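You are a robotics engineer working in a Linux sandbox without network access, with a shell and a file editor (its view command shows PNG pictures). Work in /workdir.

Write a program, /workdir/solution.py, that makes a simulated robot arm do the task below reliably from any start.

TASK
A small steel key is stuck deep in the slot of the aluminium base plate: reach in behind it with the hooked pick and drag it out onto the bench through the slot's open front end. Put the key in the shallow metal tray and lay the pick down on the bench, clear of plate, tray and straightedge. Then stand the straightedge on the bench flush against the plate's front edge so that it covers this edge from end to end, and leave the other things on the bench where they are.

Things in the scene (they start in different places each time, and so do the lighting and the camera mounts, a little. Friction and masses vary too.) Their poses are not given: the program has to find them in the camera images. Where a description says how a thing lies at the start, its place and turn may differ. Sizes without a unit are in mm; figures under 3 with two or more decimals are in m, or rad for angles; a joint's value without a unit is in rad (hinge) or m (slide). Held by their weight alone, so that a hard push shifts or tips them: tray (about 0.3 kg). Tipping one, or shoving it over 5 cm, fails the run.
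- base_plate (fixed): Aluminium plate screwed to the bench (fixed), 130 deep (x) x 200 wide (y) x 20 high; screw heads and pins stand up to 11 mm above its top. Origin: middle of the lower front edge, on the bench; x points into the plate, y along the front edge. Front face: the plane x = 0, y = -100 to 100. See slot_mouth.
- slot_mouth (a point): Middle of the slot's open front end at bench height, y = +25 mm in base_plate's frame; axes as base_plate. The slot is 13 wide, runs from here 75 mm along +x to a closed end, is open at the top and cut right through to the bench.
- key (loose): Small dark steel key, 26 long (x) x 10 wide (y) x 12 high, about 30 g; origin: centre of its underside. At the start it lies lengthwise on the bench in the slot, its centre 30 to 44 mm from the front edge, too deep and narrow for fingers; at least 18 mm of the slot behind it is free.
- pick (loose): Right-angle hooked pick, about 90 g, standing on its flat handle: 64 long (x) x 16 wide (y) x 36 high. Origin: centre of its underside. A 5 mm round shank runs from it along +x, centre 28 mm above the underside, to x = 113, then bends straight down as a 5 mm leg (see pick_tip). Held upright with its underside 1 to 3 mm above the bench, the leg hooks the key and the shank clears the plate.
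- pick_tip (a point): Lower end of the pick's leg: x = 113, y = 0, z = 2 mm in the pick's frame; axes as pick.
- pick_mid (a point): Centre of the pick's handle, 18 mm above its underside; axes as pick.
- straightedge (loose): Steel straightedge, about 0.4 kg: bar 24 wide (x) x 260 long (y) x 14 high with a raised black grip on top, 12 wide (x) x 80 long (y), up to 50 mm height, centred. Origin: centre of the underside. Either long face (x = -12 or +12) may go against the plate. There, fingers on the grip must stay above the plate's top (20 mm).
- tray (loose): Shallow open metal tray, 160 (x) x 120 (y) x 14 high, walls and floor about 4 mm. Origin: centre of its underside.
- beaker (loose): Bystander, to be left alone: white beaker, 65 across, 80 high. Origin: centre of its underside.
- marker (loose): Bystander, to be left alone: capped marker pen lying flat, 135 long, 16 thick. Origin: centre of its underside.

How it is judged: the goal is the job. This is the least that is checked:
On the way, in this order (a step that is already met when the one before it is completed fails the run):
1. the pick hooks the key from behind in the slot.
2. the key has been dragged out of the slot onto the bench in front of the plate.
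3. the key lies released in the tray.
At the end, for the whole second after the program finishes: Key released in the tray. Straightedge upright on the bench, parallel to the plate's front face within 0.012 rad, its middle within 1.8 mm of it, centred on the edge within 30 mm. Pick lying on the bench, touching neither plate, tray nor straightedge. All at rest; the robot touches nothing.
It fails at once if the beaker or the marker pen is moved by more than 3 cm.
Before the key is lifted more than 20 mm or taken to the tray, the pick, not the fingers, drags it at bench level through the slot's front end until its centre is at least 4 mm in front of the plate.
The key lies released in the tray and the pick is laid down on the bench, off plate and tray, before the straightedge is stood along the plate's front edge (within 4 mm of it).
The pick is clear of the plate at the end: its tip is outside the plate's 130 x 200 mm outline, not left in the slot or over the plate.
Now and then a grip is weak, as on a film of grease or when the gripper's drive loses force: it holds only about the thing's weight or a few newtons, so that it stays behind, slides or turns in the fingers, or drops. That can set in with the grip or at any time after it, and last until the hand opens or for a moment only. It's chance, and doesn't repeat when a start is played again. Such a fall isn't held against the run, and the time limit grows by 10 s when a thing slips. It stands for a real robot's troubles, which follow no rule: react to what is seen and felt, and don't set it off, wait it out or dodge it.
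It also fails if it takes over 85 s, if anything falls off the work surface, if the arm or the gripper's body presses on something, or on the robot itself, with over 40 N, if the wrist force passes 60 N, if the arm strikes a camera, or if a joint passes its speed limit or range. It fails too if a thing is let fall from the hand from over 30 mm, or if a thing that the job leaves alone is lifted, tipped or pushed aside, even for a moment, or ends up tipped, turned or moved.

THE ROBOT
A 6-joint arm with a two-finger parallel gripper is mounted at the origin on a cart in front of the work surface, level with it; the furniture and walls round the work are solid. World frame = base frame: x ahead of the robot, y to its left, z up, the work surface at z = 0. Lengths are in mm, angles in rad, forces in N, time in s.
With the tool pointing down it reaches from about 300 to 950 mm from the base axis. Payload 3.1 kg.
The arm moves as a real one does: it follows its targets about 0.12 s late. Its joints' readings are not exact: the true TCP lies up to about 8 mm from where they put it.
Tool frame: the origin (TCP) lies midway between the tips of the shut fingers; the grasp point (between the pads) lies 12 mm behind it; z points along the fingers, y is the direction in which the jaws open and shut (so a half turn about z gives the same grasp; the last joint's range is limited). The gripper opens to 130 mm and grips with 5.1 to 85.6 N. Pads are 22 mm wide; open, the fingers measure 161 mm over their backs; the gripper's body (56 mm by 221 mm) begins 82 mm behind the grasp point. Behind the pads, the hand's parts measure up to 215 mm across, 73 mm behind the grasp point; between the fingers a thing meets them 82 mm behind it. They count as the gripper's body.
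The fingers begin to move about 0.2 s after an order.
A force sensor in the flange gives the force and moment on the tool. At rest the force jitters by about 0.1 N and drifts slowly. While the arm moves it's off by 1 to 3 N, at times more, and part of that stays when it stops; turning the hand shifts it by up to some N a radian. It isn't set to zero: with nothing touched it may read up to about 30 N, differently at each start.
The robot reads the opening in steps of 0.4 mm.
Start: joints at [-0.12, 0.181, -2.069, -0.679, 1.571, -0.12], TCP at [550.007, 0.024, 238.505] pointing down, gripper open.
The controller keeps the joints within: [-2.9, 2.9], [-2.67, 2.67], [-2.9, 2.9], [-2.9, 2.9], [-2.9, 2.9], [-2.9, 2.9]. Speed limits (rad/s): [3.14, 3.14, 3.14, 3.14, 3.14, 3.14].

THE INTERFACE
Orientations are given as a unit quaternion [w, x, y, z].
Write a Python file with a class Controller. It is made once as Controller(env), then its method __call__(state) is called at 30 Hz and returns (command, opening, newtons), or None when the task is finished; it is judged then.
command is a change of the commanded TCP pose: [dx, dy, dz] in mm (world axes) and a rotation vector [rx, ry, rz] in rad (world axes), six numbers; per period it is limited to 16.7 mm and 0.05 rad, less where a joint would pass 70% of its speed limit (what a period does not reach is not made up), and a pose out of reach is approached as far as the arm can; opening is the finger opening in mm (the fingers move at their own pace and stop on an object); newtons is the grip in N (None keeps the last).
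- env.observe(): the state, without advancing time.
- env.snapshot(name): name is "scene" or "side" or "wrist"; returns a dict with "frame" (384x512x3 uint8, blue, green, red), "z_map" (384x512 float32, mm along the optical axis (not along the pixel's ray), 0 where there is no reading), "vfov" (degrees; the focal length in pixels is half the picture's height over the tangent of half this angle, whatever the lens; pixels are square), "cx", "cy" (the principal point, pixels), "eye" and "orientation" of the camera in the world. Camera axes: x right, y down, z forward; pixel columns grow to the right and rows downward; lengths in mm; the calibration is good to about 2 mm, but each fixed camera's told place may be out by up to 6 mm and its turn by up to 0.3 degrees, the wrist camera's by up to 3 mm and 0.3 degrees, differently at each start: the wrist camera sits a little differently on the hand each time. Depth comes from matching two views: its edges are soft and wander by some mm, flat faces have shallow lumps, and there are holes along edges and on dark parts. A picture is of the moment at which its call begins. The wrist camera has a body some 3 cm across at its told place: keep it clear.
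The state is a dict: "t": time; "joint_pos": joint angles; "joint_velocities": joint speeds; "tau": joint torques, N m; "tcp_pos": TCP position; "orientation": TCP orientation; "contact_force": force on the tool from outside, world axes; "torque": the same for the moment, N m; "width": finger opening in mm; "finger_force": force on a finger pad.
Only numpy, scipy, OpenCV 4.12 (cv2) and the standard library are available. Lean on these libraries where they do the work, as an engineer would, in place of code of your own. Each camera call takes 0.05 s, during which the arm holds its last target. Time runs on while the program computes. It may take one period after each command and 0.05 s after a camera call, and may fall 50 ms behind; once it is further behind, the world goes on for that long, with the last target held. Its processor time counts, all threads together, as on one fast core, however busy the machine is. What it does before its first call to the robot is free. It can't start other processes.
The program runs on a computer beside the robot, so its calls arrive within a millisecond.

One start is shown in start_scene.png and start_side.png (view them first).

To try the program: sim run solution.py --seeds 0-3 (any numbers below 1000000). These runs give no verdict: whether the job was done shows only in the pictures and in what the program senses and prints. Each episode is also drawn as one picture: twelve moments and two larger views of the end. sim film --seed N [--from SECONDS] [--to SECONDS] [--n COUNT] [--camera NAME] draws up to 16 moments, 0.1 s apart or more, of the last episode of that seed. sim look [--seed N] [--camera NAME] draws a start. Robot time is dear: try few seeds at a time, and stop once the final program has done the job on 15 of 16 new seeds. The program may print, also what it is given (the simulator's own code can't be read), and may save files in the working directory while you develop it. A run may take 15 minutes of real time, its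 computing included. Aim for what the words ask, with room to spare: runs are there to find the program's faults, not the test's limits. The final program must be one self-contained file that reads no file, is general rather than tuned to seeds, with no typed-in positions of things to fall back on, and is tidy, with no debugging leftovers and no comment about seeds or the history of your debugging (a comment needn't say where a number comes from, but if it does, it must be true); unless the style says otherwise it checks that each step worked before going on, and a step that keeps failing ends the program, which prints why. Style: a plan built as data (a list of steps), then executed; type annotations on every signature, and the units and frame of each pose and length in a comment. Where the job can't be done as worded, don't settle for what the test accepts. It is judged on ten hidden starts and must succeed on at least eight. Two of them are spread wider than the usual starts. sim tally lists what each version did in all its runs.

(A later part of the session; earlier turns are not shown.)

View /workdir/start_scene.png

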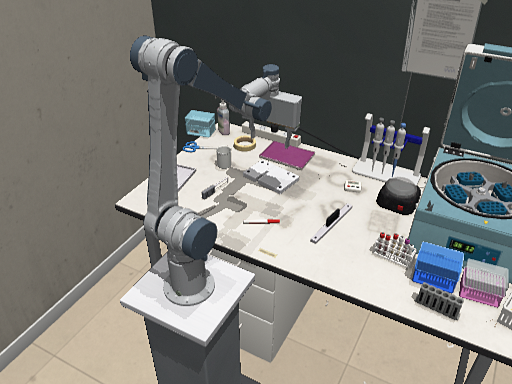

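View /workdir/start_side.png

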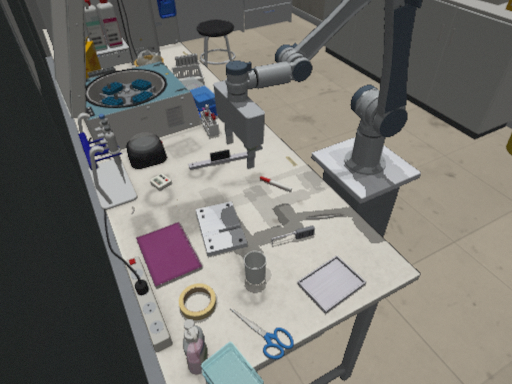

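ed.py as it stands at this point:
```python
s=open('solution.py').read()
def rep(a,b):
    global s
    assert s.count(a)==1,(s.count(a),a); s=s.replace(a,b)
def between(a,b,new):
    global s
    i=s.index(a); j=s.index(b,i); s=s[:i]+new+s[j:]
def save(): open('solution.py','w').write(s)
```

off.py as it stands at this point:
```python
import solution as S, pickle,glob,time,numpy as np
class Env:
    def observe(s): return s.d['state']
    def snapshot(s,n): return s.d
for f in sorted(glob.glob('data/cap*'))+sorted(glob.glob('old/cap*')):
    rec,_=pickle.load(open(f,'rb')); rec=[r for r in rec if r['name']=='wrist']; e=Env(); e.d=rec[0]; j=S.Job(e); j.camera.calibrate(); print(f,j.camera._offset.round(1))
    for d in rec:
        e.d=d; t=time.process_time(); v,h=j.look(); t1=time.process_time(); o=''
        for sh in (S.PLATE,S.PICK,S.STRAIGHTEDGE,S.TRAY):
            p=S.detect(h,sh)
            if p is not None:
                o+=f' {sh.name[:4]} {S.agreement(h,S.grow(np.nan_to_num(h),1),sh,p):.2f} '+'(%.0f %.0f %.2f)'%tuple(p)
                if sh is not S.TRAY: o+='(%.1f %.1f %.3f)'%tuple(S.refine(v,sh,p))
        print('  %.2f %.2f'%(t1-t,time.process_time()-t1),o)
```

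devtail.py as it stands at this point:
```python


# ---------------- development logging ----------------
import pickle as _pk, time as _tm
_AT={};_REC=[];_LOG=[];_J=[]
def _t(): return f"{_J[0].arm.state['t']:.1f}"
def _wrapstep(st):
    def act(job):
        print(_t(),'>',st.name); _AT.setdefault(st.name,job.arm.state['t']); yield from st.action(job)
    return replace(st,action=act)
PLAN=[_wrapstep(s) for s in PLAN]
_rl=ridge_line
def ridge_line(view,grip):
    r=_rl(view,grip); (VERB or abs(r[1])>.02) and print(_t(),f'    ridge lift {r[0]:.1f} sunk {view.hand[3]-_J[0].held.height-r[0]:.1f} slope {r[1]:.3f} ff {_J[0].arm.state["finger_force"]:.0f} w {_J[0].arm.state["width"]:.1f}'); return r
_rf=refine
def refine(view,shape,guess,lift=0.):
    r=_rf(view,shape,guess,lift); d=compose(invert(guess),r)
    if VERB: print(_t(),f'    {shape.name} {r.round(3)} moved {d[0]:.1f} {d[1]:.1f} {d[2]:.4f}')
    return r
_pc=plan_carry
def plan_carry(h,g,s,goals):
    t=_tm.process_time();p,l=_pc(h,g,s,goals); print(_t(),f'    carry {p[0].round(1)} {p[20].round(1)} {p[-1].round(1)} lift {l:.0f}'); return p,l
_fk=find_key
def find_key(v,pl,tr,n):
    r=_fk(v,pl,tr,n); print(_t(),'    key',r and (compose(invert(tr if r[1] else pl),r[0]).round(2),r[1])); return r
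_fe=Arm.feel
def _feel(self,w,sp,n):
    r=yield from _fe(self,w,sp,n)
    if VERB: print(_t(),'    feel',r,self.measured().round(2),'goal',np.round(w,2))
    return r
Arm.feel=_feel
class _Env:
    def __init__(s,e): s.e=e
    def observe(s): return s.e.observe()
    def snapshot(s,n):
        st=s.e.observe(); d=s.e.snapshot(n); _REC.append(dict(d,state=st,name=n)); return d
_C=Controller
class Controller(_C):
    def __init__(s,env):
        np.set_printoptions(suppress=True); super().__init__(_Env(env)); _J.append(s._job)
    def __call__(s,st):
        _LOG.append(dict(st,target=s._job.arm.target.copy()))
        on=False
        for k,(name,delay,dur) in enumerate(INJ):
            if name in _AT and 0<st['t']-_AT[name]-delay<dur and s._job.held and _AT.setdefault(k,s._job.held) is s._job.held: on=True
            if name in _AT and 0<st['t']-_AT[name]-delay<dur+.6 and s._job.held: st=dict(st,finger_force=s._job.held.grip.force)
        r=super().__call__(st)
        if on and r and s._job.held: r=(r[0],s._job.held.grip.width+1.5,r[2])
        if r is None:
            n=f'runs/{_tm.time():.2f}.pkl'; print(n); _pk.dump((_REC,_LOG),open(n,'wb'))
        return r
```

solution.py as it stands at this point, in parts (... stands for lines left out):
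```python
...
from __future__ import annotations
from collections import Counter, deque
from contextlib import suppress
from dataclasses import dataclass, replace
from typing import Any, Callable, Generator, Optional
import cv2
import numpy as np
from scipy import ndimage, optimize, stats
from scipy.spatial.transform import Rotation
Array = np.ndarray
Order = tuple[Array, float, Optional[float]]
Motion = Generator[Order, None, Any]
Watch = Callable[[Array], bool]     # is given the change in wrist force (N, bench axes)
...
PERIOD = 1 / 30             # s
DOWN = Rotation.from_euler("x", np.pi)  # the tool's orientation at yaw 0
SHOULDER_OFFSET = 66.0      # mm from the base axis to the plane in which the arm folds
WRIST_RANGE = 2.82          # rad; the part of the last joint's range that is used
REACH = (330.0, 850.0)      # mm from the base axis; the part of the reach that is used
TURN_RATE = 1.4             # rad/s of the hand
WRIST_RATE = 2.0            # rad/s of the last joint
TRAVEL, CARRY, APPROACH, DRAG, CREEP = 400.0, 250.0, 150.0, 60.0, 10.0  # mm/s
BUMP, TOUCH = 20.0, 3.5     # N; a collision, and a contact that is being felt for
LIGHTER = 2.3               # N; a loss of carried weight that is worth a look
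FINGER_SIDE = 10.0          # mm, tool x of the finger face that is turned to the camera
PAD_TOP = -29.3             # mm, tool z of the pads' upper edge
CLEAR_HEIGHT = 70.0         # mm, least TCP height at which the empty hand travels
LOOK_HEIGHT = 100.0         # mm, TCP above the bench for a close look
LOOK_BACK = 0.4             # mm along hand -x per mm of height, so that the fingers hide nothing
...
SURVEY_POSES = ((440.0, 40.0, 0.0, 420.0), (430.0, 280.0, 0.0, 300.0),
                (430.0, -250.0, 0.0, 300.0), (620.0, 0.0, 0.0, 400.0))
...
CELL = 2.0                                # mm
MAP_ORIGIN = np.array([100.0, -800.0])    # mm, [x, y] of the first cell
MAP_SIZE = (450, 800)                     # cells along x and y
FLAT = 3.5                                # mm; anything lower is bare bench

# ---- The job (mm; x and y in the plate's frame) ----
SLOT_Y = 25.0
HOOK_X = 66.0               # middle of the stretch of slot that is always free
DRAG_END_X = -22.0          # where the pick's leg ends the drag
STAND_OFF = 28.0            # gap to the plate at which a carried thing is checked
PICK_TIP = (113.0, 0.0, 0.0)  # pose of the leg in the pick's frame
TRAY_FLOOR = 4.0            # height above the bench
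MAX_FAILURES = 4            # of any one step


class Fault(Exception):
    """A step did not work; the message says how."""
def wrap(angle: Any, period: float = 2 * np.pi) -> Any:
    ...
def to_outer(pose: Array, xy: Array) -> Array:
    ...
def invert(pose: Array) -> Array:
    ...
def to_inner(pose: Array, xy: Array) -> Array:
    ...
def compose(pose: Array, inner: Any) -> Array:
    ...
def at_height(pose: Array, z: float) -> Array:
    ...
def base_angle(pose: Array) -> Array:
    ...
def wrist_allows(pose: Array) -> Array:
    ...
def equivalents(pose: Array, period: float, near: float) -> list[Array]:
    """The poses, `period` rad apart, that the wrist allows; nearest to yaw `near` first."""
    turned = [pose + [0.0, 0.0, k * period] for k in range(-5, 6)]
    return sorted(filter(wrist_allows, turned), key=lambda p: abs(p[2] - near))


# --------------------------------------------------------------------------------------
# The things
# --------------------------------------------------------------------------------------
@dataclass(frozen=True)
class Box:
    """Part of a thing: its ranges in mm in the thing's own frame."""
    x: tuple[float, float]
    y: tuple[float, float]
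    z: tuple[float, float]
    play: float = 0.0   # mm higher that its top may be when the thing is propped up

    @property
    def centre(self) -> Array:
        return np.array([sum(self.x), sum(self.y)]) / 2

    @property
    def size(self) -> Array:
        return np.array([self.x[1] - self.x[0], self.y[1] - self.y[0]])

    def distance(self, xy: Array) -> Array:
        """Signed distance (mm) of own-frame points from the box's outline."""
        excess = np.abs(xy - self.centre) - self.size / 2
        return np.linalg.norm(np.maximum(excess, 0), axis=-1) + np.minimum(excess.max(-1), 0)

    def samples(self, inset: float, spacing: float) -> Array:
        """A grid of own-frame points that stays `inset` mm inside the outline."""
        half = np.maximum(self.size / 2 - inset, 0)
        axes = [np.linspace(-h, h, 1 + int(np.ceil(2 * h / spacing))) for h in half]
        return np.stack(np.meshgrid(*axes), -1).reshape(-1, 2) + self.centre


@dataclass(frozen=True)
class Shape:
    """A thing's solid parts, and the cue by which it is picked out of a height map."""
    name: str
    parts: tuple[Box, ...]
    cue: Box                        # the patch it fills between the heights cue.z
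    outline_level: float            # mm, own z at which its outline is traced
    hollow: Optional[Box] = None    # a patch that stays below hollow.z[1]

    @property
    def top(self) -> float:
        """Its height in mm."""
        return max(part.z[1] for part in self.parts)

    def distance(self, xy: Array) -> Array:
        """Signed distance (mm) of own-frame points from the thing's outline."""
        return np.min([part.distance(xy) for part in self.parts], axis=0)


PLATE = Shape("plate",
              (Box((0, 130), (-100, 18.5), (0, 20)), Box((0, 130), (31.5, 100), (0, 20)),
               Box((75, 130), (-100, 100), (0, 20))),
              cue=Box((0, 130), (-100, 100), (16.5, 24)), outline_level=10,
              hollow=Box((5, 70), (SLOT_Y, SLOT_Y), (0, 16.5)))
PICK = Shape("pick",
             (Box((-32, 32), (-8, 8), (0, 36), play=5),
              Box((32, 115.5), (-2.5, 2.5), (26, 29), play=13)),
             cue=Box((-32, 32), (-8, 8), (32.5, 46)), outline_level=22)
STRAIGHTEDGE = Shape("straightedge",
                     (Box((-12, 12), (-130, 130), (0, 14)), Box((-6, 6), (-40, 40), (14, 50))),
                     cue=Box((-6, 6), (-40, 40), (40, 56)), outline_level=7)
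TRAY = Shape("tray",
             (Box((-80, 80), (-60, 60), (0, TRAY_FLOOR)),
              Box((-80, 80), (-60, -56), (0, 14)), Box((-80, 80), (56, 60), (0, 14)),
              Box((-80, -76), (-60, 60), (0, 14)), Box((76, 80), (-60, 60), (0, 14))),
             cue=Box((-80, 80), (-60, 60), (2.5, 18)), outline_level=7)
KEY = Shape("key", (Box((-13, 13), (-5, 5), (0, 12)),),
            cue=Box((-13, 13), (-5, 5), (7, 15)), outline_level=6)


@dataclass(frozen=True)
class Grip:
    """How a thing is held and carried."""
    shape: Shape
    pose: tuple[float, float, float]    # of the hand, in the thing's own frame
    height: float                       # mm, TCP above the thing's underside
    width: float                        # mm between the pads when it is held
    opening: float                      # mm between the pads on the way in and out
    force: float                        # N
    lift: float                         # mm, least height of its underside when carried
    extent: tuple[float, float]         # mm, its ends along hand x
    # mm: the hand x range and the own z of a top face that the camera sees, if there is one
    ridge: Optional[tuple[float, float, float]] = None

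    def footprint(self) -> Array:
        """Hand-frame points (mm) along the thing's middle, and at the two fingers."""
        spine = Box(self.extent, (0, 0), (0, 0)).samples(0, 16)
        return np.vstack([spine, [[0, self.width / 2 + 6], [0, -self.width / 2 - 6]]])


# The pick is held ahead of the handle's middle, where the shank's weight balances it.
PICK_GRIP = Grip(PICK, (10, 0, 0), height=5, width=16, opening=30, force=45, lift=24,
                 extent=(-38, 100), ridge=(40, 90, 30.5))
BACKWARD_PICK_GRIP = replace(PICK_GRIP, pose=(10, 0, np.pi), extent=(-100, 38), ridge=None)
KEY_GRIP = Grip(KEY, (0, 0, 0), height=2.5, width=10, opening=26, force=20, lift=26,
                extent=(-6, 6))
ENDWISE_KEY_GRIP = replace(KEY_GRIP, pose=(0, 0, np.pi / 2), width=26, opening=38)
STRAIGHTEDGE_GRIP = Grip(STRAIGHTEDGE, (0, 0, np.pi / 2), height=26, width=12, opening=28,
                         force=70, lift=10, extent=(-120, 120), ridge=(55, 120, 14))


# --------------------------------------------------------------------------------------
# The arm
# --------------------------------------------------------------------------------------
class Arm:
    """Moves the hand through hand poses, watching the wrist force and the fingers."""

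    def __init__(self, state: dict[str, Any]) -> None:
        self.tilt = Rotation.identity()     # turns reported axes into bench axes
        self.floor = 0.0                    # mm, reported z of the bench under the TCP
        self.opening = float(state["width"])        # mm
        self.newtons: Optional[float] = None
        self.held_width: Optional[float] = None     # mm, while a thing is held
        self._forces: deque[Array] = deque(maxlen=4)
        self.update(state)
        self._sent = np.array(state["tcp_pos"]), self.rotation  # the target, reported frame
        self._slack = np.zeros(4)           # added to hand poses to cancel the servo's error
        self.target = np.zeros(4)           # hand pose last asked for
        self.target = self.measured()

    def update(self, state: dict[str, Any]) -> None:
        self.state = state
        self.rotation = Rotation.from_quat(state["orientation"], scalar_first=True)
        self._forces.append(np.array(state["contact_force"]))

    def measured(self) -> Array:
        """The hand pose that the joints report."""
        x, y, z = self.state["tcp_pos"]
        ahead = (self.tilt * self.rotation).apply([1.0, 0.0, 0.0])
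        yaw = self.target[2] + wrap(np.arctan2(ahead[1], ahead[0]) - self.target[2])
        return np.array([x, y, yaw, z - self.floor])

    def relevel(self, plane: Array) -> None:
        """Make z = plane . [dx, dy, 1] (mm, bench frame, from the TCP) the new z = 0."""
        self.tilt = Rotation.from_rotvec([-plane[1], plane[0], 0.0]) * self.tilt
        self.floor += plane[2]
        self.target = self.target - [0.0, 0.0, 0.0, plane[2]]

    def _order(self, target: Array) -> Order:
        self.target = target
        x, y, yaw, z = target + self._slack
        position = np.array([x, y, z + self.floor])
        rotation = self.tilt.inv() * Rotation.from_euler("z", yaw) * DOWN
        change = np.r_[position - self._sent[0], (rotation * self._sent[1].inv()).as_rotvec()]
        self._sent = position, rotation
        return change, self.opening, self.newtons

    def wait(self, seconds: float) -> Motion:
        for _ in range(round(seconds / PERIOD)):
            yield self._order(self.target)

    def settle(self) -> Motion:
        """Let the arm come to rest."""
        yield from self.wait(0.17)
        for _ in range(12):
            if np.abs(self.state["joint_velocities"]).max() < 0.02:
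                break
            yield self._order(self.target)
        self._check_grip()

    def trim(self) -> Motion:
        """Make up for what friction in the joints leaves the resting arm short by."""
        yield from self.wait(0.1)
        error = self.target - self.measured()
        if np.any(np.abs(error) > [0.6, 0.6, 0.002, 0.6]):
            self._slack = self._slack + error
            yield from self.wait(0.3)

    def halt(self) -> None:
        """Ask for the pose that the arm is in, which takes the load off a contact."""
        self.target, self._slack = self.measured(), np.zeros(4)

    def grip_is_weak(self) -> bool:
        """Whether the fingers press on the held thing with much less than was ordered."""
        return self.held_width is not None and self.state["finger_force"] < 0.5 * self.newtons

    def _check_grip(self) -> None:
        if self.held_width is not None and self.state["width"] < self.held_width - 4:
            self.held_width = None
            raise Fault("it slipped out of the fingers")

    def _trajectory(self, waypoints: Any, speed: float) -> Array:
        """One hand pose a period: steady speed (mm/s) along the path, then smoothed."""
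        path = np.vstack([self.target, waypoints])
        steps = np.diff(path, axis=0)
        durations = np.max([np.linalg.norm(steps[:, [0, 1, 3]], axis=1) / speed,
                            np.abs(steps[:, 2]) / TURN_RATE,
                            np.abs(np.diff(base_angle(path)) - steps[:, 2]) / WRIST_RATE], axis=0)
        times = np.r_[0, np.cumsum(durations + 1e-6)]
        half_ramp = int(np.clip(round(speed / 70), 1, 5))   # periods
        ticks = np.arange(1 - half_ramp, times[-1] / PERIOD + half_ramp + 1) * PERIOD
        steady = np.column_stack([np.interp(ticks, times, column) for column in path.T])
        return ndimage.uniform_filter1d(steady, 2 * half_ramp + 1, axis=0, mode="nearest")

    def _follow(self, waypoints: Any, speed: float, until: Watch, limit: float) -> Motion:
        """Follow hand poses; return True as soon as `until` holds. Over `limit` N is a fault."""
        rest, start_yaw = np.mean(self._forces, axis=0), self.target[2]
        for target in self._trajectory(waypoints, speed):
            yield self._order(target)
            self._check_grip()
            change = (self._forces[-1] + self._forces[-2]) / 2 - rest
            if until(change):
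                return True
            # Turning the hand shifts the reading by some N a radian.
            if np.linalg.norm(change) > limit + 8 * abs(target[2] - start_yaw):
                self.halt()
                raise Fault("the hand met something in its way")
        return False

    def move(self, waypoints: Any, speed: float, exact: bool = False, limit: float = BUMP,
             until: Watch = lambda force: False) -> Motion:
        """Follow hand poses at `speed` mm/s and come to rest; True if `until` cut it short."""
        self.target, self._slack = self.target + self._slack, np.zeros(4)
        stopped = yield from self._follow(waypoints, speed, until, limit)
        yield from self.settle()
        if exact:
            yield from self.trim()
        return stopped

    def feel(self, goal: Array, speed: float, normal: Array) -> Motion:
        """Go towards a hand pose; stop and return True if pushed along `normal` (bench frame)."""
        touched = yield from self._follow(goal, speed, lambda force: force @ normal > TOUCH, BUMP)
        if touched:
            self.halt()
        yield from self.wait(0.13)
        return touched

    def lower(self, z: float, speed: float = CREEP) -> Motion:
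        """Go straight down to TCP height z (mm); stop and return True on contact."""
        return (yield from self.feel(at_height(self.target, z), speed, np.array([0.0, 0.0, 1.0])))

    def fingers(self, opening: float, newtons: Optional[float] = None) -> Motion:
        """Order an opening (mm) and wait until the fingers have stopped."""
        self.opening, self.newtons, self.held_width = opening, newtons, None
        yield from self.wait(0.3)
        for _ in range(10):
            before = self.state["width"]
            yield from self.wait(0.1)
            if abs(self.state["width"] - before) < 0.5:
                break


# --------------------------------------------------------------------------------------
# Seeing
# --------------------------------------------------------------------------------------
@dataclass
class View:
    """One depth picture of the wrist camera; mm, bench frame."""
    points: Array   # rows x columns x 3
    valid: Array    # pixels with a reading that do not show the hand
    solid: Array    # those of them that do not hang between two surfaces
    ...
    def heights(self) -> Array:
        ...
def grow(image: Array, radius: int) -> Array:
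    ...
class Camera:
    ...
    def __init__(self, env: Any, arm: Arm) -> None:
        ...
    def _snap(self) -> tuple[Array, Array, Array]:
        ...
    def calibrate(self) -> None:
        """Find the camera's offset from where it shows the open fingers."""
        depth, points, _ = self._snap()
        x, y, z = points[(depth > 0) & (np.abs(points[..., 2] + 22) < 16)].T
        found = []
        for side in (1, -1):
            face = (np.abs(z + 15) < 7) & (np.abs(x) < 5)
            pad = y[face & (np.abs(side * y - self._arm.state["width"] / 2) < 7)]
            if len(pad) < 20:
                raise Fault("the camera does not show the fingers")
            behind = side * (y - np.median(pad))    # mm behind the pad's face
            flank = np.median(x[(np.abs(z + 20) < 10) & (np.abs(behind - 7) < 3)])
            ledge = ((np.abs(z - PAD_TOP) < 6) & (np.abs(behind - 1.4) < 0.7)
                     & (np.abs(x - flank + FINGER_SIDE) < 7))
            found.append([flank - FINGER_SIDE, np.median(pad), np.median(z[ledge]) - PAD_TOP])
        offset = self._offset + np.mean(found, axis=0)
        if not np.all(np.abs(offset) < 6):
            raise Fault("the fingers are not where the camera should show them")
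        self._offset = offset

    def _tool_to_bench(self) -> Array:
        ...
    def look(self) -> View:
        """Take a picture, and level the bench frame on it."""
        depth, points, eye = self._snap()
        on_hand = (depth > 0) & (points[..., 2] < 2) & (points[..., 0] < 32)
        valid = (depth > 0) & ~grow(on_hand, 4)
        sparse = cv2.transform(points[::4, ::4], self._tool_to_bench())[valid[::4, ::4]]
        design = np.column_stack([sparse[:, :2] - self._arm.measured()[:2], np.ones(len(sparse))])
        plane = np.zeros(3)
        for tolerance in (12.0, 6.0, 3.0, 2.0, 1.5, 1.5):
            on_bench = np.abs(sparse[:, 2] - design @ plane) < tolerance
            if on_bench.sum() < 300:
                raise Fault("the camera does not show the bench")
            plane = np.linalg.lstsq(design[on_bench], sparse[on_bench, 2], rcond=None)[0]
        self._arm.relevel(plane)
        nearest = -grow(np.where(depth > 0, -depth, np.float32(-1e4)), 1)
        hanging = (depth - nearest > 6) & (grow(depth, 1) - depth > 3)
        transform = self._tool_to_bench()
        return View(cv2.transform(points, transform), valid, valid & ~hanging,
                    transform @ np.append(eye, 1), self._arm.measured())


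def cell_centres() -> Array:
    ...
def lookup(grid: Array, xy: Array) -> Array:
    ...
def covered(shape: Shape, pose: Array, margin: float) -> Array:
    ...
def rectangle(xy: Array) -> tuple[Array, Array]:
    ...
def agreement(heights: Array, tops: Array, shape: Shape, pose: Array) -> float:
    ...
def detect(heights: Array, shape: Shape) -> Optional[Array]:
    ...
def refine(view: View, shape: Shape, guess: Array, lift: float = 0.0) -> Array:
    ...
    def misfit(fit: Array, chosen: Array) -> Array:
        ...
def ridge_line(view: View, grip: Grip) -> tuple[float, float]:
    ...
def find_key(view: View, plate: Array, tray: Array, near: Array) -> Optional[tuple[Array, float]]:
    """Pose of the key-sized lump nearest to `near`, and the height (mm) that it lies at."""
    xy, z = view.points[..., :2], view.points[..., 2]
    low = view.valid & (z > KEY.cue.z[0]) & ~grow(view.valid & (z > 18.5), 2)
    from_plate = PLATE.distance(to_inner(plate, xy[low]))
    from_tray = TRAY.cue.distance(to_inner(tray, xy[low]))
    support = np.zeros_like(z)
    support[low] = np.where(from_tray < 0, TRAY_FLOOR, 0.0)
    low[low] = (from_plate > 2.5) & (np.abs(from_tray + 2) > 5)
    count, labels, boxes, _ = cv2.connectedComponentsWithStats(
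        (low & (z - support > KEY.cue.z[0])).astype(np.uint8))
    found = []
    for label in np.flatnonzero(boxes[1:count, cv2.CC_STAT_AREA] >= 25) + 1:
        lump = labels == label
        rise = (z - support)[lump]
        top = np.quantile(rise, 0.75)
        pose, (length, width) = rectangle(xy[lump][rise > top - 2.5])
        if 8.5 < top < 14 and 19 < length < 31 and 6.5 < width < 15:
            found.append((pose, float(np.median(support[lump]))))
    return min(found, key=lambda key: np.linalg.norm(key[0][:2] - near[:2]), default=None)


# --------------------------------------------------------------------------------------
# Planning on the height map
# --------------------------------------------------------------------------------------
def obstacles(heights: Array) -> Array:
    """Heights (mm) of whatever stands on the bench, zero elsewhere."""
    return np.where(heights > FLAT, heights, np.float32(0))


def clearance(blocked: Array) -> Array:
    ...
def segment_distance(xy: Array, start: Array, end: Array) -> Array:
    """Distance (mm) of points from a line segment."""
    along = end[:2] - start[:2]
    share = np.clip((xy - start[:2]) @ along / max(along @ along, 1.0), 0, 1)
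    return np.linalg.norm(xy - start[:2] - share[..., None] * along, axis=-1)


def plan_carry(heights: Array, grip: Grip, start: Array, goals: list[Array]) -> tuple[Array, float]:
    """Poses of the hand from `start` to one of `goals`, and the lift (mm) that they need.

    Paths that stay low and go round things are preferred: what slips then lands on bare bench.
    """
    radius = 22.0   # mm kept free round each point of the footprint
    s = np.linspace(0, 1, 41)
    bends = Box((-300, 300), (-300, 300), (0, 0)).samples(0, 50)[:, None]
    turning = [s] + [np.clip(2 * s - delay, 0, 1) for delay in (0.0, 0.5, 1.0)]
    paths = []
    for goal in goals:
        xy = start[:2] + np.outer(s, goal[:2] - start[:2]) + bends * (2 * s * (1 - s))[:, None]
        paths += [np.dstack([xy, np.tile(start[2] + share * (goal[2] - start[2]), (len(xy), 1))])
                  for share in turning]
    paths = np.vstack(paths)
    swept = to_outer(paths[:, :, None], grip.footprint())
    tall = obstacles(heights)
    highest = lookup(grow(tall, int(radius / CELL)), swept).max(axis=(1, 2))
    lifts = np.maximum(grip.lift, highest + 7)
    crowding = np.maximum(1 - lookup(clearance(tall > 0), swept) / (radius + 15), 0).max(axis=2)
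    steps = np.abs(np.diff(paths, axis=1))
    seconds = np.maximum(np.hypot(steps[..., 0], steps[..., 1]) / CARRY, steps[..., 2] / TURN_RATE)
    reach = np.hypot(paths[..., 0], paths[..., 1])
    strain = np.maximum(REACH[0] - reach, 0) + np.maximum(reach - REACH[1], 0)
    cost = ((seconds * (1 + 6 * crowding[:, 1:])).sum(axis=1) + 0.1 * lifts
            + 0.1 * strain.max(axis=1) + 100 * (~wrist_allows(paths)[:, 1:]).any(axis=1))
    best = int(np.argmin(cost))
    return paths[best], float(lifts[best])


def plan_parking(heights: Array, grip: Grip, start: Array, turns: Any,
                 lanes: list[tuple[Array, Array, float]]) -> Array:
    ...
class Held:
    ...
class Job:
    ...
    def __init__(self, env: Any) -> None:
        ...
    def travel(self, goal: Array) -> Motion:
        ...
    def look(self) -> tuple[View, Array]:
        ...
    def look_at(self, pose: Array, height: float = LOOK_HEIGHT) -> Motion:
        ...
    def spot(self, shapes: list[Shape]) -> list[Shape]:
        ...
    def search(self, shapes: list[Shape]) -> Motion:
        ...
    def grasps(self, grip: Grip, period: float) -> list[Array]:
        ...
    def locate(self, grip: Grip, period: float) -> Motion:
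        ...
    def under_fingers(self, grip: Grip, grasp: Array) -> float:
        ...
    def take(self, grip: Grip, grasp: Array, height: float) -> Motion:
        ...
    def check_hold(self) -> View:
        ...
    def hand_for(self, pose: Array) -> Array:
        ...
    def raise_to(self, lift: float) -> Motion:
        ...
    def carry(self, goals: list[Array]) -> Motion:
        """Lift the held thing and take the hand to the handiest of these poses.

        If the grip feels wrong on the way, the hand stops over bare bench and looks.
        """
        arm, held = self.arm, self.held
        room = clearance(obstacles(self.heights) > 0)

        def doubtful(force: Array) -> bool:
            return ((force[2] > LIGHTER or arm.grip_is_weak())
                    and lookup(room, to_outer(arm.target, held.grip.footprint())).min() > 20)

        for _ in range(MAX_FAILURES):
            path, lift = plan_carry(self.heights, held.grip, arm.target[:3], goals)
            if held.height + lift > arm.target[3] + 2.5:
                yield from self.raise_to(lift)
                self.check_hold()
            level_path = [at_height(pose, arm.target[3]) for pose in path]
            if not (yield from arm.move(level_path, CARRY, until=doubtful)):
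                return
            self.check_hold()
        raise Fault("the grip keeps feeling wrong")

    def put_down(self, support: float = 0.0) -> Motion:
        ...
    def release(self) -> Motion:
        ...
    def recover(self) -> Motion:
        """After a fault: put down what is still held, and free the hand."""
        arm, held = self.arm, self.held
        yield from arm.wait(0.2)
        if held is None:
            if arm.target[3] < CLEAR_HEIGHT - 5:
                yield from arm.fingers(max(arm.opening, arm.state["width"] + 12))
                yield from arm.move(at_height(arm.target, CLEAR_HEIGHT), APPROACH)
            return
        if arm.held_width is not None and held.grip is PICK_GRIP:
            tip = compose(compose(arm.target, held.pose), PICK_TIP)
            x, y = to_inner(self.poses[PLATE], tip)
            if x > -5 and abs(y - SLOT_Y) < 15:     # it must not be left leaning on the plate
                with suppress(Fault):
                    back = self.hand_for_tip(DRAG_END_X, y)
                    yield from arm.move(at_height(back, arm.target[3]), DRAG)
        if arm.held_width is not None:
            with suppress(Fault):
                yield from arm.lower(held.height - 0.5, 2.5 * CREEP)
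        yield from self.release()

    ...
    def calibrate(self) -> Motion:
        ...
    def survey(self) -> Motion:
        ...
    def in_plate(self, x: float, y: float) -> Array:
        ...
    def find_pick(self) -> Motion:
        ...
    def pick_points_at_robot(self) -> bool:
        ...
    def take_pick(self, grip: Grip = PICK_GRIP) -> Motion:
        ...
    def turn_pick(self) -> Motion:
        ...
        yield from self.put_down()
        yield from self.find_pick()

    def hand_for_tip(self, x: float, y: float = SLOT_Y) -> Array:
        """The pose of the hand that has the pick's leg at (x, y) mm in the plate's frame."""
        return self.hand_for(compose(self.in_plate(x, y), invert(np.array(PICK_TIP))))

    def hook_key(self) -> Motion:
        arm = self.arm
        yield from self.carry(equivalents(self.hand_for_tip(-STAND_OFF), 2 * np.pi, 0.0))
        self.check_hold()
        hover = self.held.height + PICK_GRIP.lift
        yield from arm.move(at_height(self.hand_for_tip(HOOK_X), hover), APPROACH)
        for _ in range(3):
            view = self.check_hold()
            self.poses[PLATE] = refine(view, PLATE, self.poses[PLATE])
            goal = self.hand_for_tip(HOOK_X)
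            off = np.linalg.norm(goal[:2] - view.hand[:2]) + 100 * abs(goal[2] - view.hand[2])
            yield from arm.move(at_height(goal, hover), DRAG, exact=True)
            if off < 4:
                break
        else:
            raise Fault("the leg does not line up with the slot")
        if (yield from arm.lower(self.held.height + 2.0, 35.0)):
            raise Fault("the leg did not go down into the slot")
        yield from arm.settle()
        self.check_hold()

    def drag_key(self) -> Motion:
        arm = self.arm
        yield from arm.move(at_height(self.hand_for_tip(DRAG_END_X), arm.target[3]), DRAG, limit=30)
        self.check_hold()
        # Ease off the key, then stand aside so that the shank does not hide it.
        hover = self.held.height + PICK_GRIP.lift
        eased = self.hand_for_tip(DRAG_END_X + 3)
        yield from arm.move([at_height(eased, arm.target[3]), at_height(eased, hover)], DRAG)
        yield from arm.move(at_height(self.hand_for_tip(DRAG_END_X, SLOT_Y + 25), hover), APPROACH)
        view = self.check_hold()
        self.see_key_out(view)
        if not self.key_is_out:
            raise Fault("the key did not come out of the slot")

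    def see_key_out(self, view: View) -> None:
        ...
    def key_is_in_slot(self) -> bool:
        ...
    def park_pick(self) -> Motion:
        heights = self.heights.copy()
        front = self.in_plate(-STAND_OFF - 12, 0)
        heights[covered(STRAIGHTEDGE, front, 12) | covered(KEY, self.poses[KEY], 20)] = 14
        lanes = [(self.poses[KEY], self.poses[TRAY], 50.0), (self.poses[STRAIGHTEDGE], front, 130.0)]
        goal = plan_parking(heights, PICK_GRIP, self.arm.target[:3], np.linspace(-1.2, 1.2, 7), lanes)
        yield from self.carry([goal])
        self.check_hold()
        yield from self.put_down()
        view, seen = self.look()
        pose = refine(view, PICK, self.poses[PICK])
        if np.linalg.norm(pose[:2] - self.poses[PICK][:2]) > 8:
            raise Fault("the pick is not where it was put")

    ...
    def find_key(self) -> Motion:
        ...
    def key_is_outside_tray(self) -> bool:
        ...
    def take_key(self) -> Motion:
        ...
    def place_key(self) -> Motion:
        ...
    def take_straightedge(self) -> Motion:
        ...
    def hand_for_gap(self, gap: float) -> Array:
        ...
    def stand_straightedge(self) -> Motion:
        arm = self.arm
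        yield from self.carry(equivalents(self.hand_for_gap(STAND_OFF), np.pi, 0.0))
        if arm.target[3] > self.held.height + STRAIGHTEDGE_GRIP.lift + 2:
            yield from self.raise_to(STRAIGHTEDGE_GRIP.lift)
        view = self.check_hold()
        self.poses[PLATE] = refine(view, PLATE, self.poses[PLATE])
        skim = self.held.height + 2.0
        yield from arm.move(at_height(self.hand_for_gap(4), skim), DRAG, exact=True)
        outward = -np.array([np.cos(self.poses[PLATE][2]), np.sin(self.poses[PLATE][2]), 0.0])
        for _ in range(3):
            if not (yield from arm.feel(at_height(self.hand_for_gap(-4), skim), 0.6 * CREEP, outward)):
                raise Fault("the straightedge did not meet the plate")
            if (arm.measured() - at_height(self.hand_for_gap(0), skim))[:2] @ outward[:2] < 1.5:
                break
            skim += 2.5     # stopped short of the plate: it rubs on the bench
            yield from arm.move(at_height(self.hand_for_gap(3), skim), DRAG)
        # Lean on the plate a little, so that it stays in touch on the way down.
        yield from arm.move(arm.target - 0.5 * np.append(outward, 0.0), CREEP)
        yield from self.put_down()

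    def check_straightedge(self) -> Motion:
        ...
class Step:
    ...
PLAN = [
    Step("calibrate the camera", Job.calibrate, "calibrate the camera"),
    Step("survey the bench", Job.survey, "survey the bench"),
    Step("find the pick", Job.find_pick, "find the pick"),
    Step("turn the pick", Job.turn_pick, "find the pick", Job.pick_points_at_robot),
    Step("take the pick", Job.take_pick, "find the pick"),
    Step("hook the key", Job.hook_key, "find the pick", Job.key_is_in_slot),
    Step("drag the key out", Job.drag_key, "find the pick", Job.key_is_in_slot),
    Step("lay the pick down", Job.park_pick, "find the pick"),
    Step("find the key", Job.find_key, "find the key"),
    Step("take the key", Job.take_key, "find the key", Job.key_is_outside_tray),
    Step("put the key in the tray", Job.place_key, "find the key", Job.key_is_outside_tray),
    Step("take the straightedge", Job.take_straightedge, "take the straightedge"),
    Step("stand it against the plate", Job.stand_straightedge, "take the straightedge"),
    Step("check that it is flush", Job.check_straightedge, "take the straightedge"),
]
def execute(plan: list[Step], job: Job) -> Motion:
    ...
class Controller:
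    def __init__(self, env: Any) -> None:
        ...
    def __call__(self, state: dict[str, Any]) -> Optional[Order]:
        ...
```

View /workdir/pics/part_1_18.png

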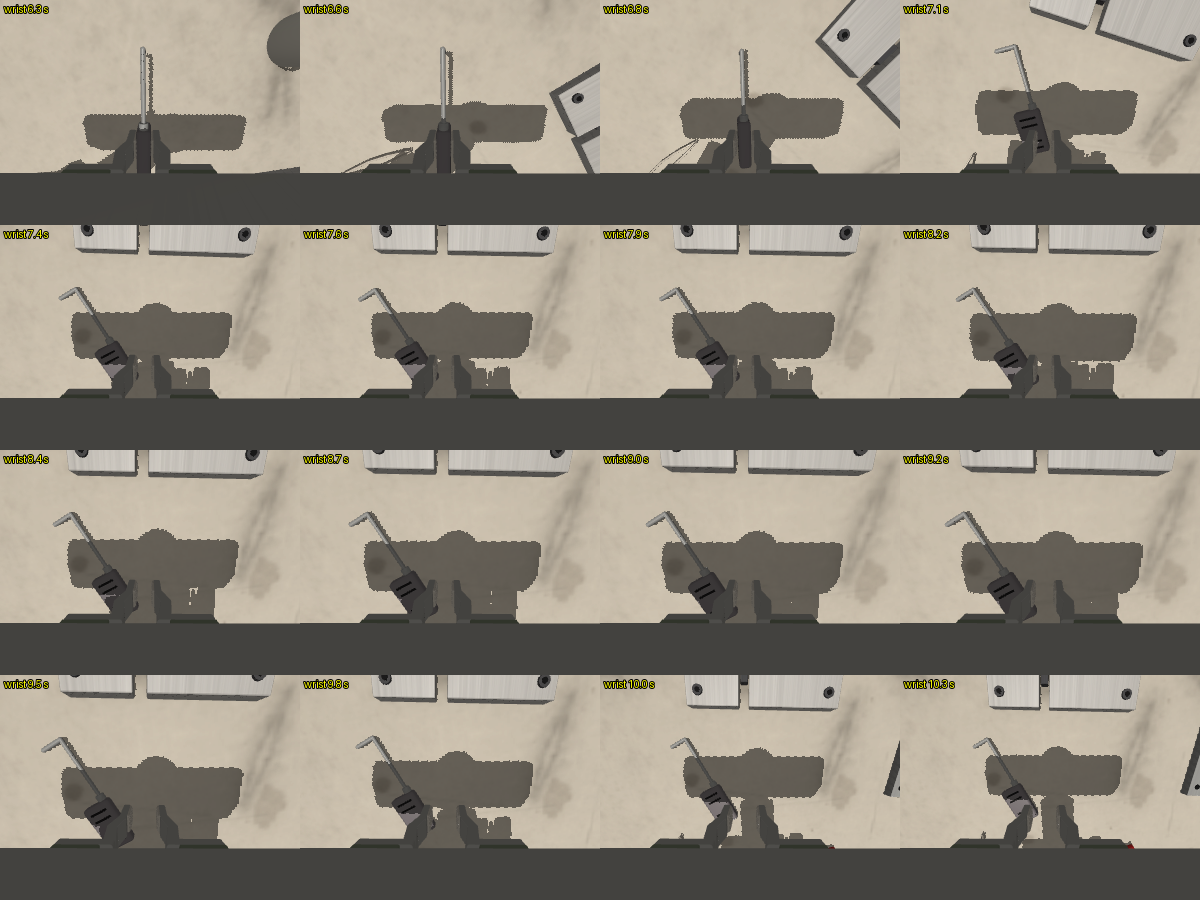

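```bash
cd /workdir; cat > off2.py <<'E'
import solution as S, pickle,sys,numpy as np,cv2
class Env:
    def observe(s): return s.d['state']
    def snapshot(s,n): return s.d
ims=[]
for f,ks in (('runs/1799221633.92.pkl',(2,None)),('runs/1799221784.49.pkl',(2,None))):
    rec,_=pickle.load(open(f,'rb')); e=Env(); e.d=rec[0]; j=S.Job(e); j.camera.calibrate(); row=[]
    for i,d in enumerate(rec[1:],1):
        e.d=d
        if d['state']['finger_force']>1: continue
        v,h=j.look()
        sub=h[100:170,440:500]; print(i,d['state']['tcp_pos'].round(),np.nanmax(sub).round(1) if np.isfinite(sub).any() else None,np.nanstd(h[(abs(h)<3)]).round(2),np.nanmean(h[(abs(h)<3)]).round(2))
        if i in(2,3) or i==len(rec)-1:
            H=j.heights[50:400,150:700]; im=cv2.applyColorMap(np.clip(np.nan_to_num(H)/12*255,0,255).astype(np.uint8),cv2.COLORMAP_TURBO); im[np.isnan(H)]=128; im[H>12]=255; row.append(im[::-1,::-1])
    ims.append(np.hstack(row))
cv2.imwrite('m.png',cv2.resize(np.vstack(ims),None,fx=1.2,fy=1.2,interpolation=cv2.INTER_NEAREST))
E
python3 off2.py
```

View /workdir/m.png

```text
1 [549.   1. 238.] 7.2 0.45 0.12
2 [440.  40. 415.] 6.1 0.59 0.12
3 [463. 233.  97.] 8.2 0.33 0.19
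12 [414.  64.  67.] 33.8 0.33 0.23
13 [522.  43.  98.] 33.1 0.35 0.2
14 [502. 467.  97.] 0.6 0.34 0.22
15 [ 475. -353.   96.] None 0.36 0.22
18 [585.  36.  97.] 36.2 0.42 0.25
1 [549.   1. 238.] 6.8 0.43 0.13
2 [440.  40. 416.] 6.2 0.6 0.11
3 [543. 333.  97.] 9.4 0.35 0.21
11 [356.  74.  68.] 36.3 0.31 0.23
12 [474.   1.  98.] 30.6 0.37 0.2
14 [466. 455.  97.] 9.1 0.33 0.2
15 [ 320. -202.   97.] 2.1 0.36 0.22
18 [543.  22.  97.] 36.2 0.41 0.24
```

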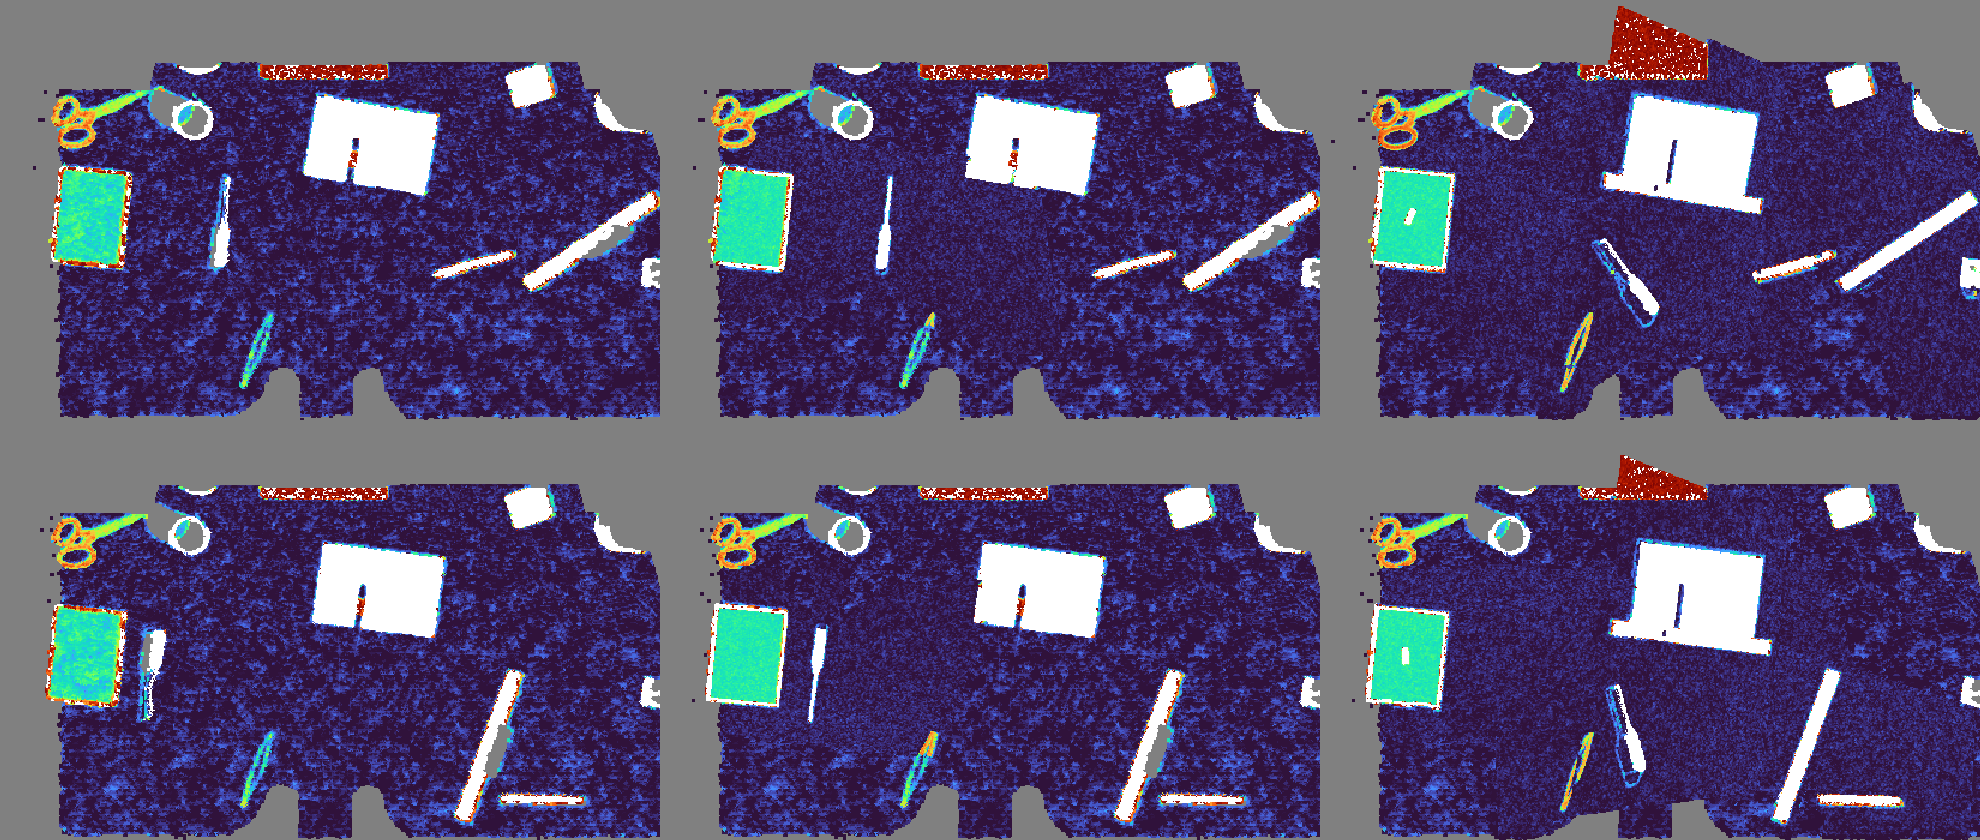

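```bash
cd /workdir; python3 - <<'E'
from ed import *
rep("""        nearest = -grow(np.where(depth > 0, -depth, np.float32(-1e4)), 1)
        hanging = (depth - nearest > 6) & (grow(depth, 1) - depth > 3)
""","""        nearness = np.where(depth > 0, -depth, np.float32(-1e4))
        hanging = (depth + grow(nearness, 1) > 7) | (depth + grow(nearness, 2) > 15)
""")
rep("those of them that do not hang between two surfaces","those of them that are not on the soft edge of something nearer")
rep("force=45, lift=24,","force=45, lift=8,")
rep("STAND_OFF = 28.0  ","STAND_OFF = 32.0  ")
rep("PICK_TIP = ","OVER_PLATE, OVER_KEY = 24.0, 16.0  # heights of the pick's underside at which its leg clears them\nPICK_TIP = ")
rep('''goals: list[Array]) -> tuple[Array, float]:
    """Poses of the hand from `start` to one of `goals`, and the lift (mm) that they need.
''','''goals: list[Array]) -> Array:
    """A path from `start` to one of `goals`: the hand's poses, each with the thing's lift (mm).
''')
rep("""    highest = lookup(grow(tall, int(radius / CELL)), swept).max(axis=(1, 2))
    lifts = np.maximum(grip.lift, highest + 7)
""","""    below = lookup(grow(tall, int(radius / CELL)), swept).max(axis=2)
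    # Thin things look lower than they are.
    lifts = np.maximum(grip.lift, np.where(below > 0, np.maximum(below, 8) + 7, 0))
""")
rep("0.1 * lifts\n","0.15 * lifts.max(axis=1)\n")
rep("""    return paths[best], float(lifts[best])
""","""    # Start at the full height, and sink a little after each obstacle is passed.
    ahead = np.maximum.accumulate(lifts[best, ::-1])[::-1]
    clock = np.r_[0, np.cumsum(seconds[best] + 1e-6)]
    return np.column_stack([paths[best], np.interp(clock - 0.2, clock, ahead)])
""")
rep("""            path, lift = plan_carry(self.heights, held.grip, arm.target[:3], goals)
            if held.height + lift > arm.target[3] + 2.5:
                yield from self.raise_to(lift)
                self.check_hold()
            level_path = [at_height(pose, arm.target[3]) for pose in path]
            if not (yield from arm.move(level_path, CARRY, until=doubtful)):
""","""            path = plan_carry(self.heights, held.grip, arm.target[:3], goals)
            if held.height + path[0, 3] > arm.target[3] + 2.5:
                yield from self.raise_to(path[0, 3])
                self.check_hold()
            if not (yield from arm.move(path + [0, 0, 0, held.height], CARRY, until=doubtful)):
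""")
between("    def hook_key(","        for _ in range(3):",'''    def hook_key(self) -> Motion:
        arm = self.arm
        beside = SLOT_Y - 13    # a leg that sank in front of the key would push it deeper
        yield from self.carry(equivalents(self.hand_for_tip(-STAND_OFF, beside), 2 * np.pi, 0.0))
        yield from self.raise_to(OVER_PLATE)
        self.check_hold()
        hover = self.held.height + OVER_PLATE
        yield from arm.move(at_height(self.hand_for_tip(HOOK_X, beside), hover), APPROACH)
''')
rep("hover = self.held.height + PICK_GRIP.lift\n        eased","hover = self.held.height + OVER_KEY\n        eased")
rep("abs(y - SLOT_Y) < 15:","abs(y - SLOT_Y) < 30:")
between("        rise = (z - support)[lump]","def obstacles(",'''        rise = (z - support)[lump]
        top = np.quantile(rise, 0.75)
        pose, (length, width) = rectangle(xy[lump][rise > top - 2.5])
        whole = np.mean(unseen[grow(lump, 2)]) < 0.03
        if whole and 8.5 < top < 14 and 19 < length < 31 and 6.5 < width < 15:
            found.append((pose, float(np.median(support[lump]))))
    return min(found, key=lambda key: np.linalg.norm(key[0][:2] - near[:2]), default=None)


# --------------------------------------------------------------------------------------
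# Planning on the height map
# --------------------------------------------------------------------------------------
''')
rep("""    found = []
    for label""","""    unseen = np.pad(~view.valid[2:-2, 2:-2], 2, constant_values=True)
    found = []
    for label""")
rep("covered(KEY, self.poses[KEY], 20)] = 14","covered(KEY, self.poses[KEY], 20)] = KEY.top")
rep("""        heights = self.heights.copy()
        front""","""        self.heights[covered(KEY, self.poses[KEY], 0)] = KEY.top
        heights = self.heights.copy()
        front""")
rep("""        view, seen = self.look()
""","""        view, _ = self.look()
""")
rep("""        if arm.target[3] > self.held.height + STRAIGHTEDGE_GRIP.lift + 2:
""","""        if arm.target[3] > self.held.height + STRAIGHTEDGE_GRIP.lift + 3:
""")
save()
t=open('devtail.py').read()
t=t.replace("p,l=_pc(","p=_pc(").replace(" lift {l:.0f}'); return p,l","'); return p")
open('devtail.py','w').write(t)
E
OMP_NUM_THREADS=1 python3 off.py | sed -E 's/\([^)]*\)//g'; python3 off2.py >/dev/null
```

View /workdir/m.png

```text
data/cap_1799221047.177.pkl [-1.8  1.1 -0.3]
  0.02 0.16  plat 0.99  pick 1.00  stra 0.93  tray 0.74 
  0.02 0.14  plat 0.99  pick 1.00  stra 0.98  tray 0.91 
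data/cap_1799221047.190.pkl [-1.6 -1.8  1.2]
  0.02 0.11  plat 0.99  stra 0.98 
  0.02 0.15  plat 0.99  pick 1.00  stra 0.98  tray 0.98 
data/cap_1799221047.396.pkl [ 1.3 -0.2 -2.5]
  0.02 0.10  plat 0.99  pick 1.00 
  0.02 0.11  plat 0.99  pick 0.77  tray 0.95 
data/cap_1799221047.628.pkl [ 0.2  1.7 -1.2]
  0.02 0.06  plat 0.99 
  0.02 0.11  plat 0.99  stra 1.00  tray 0.97 
data/cap_1799221051.175.pkl [-1.   0.7 -0.6]
  0.02 0.15  plat 0.99  pick 1.00  stra 0.95 
  0.02 0.15  plat 0.99  pick 1.00  stra 1.00  tray 0.99 
data/cap_1799221051.218.pkl [ 0.6 -2.6 -2.6]
  0.02 0.11  plat 0.99  stra 0.91 
  0.02 0.12  plat 0.99  pick 0.93  stra 0.95 
data/cap_1799221051.985.pkl [ 2.2 -0.4 -2.2]
  0.02 0.12  plat 0.99  pick 1.00 
  0.02 0.11  plat 0.99  pick 1.00  tray 0.99 
data/cap_1799221052.072.pkl [-1.2 -0.2 -2.2]
  0.02 0.15  plat 0.99  pick 0.73  stra 1.00 
  0.02 0.10  plat 0.99  stra 1.00  tray 0.99 
data/cap_1799221055.306.pkl [-1.3  0.6 -2.5]
  0.02 0.14  plat 0.99  pick 1.00  stra 0.96 
  0.02 0.13  plat 0.99  pick 1.00  stra 1.00  tray 0.95 
data/cap_1799221055.437.pkl [-0.4 -1.5 -0.2]
  0.02 0.13  plat 0.98  pick 1.00  stra 0.92 
  0.02 0.14  plat 0.99  pick 1.00  stra 1.00  tray 0.98 
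data/cap_1799221056.035.pkl [ 1.2  0.2 -0.9]
  0.02 0.14  plat 0.99  pick 1.00  stra 0.85 
  0.02 0.14  plat 0.99  pick 1.00  stra 1.00  tray 0.99 
data/cap_1799221056.150.pkl [ 0.4  0.2 -1.6]
  0.02 0.14  plat 0.99  pick 0.85  stra 0.92  tray 0.94 
  0.02 0.14  plat 0.99  pick 1.00  stra 0.98  tray 0.89 
old/cap_1799220891.902.pkl [-0.9 -2.1 -1. ]
  0.02 0.15  plat 0.99  pick 1.00  stra 1.00 
  0.02 0.15  plat 0.99  pick 1.00  stra 1.00 
  0.02 0.06  pick 1.00  tray 1.00 
  0.02 0.12  plat 0.94  stra 0.95 
  0.02 0.13  plat 0.98  pick 1.00 
  0.02 0.12  plat 0.95  pick 0.74 
  0.02 0.05  pick 0.82 
  0.02 0.05  pick 0.82 
old/cap_1799220892.019.pkl [-2.   0.7  0.3]
  0.02 0.10  plat 0.99  pick 1.00 
  0.02 0.10  plat 0.99  pick 1.00 
  0.02 0.12  plat 0.94  pick 1.00  tray 0.96 
  0.02 0.11  plat 0.96  stra 1.00 
  0.02 0.12  plat 0.99  pick 0.93 
  0.02 0.09  plat 0.98 
  0.02 0.01 
  0.02 0.01
```

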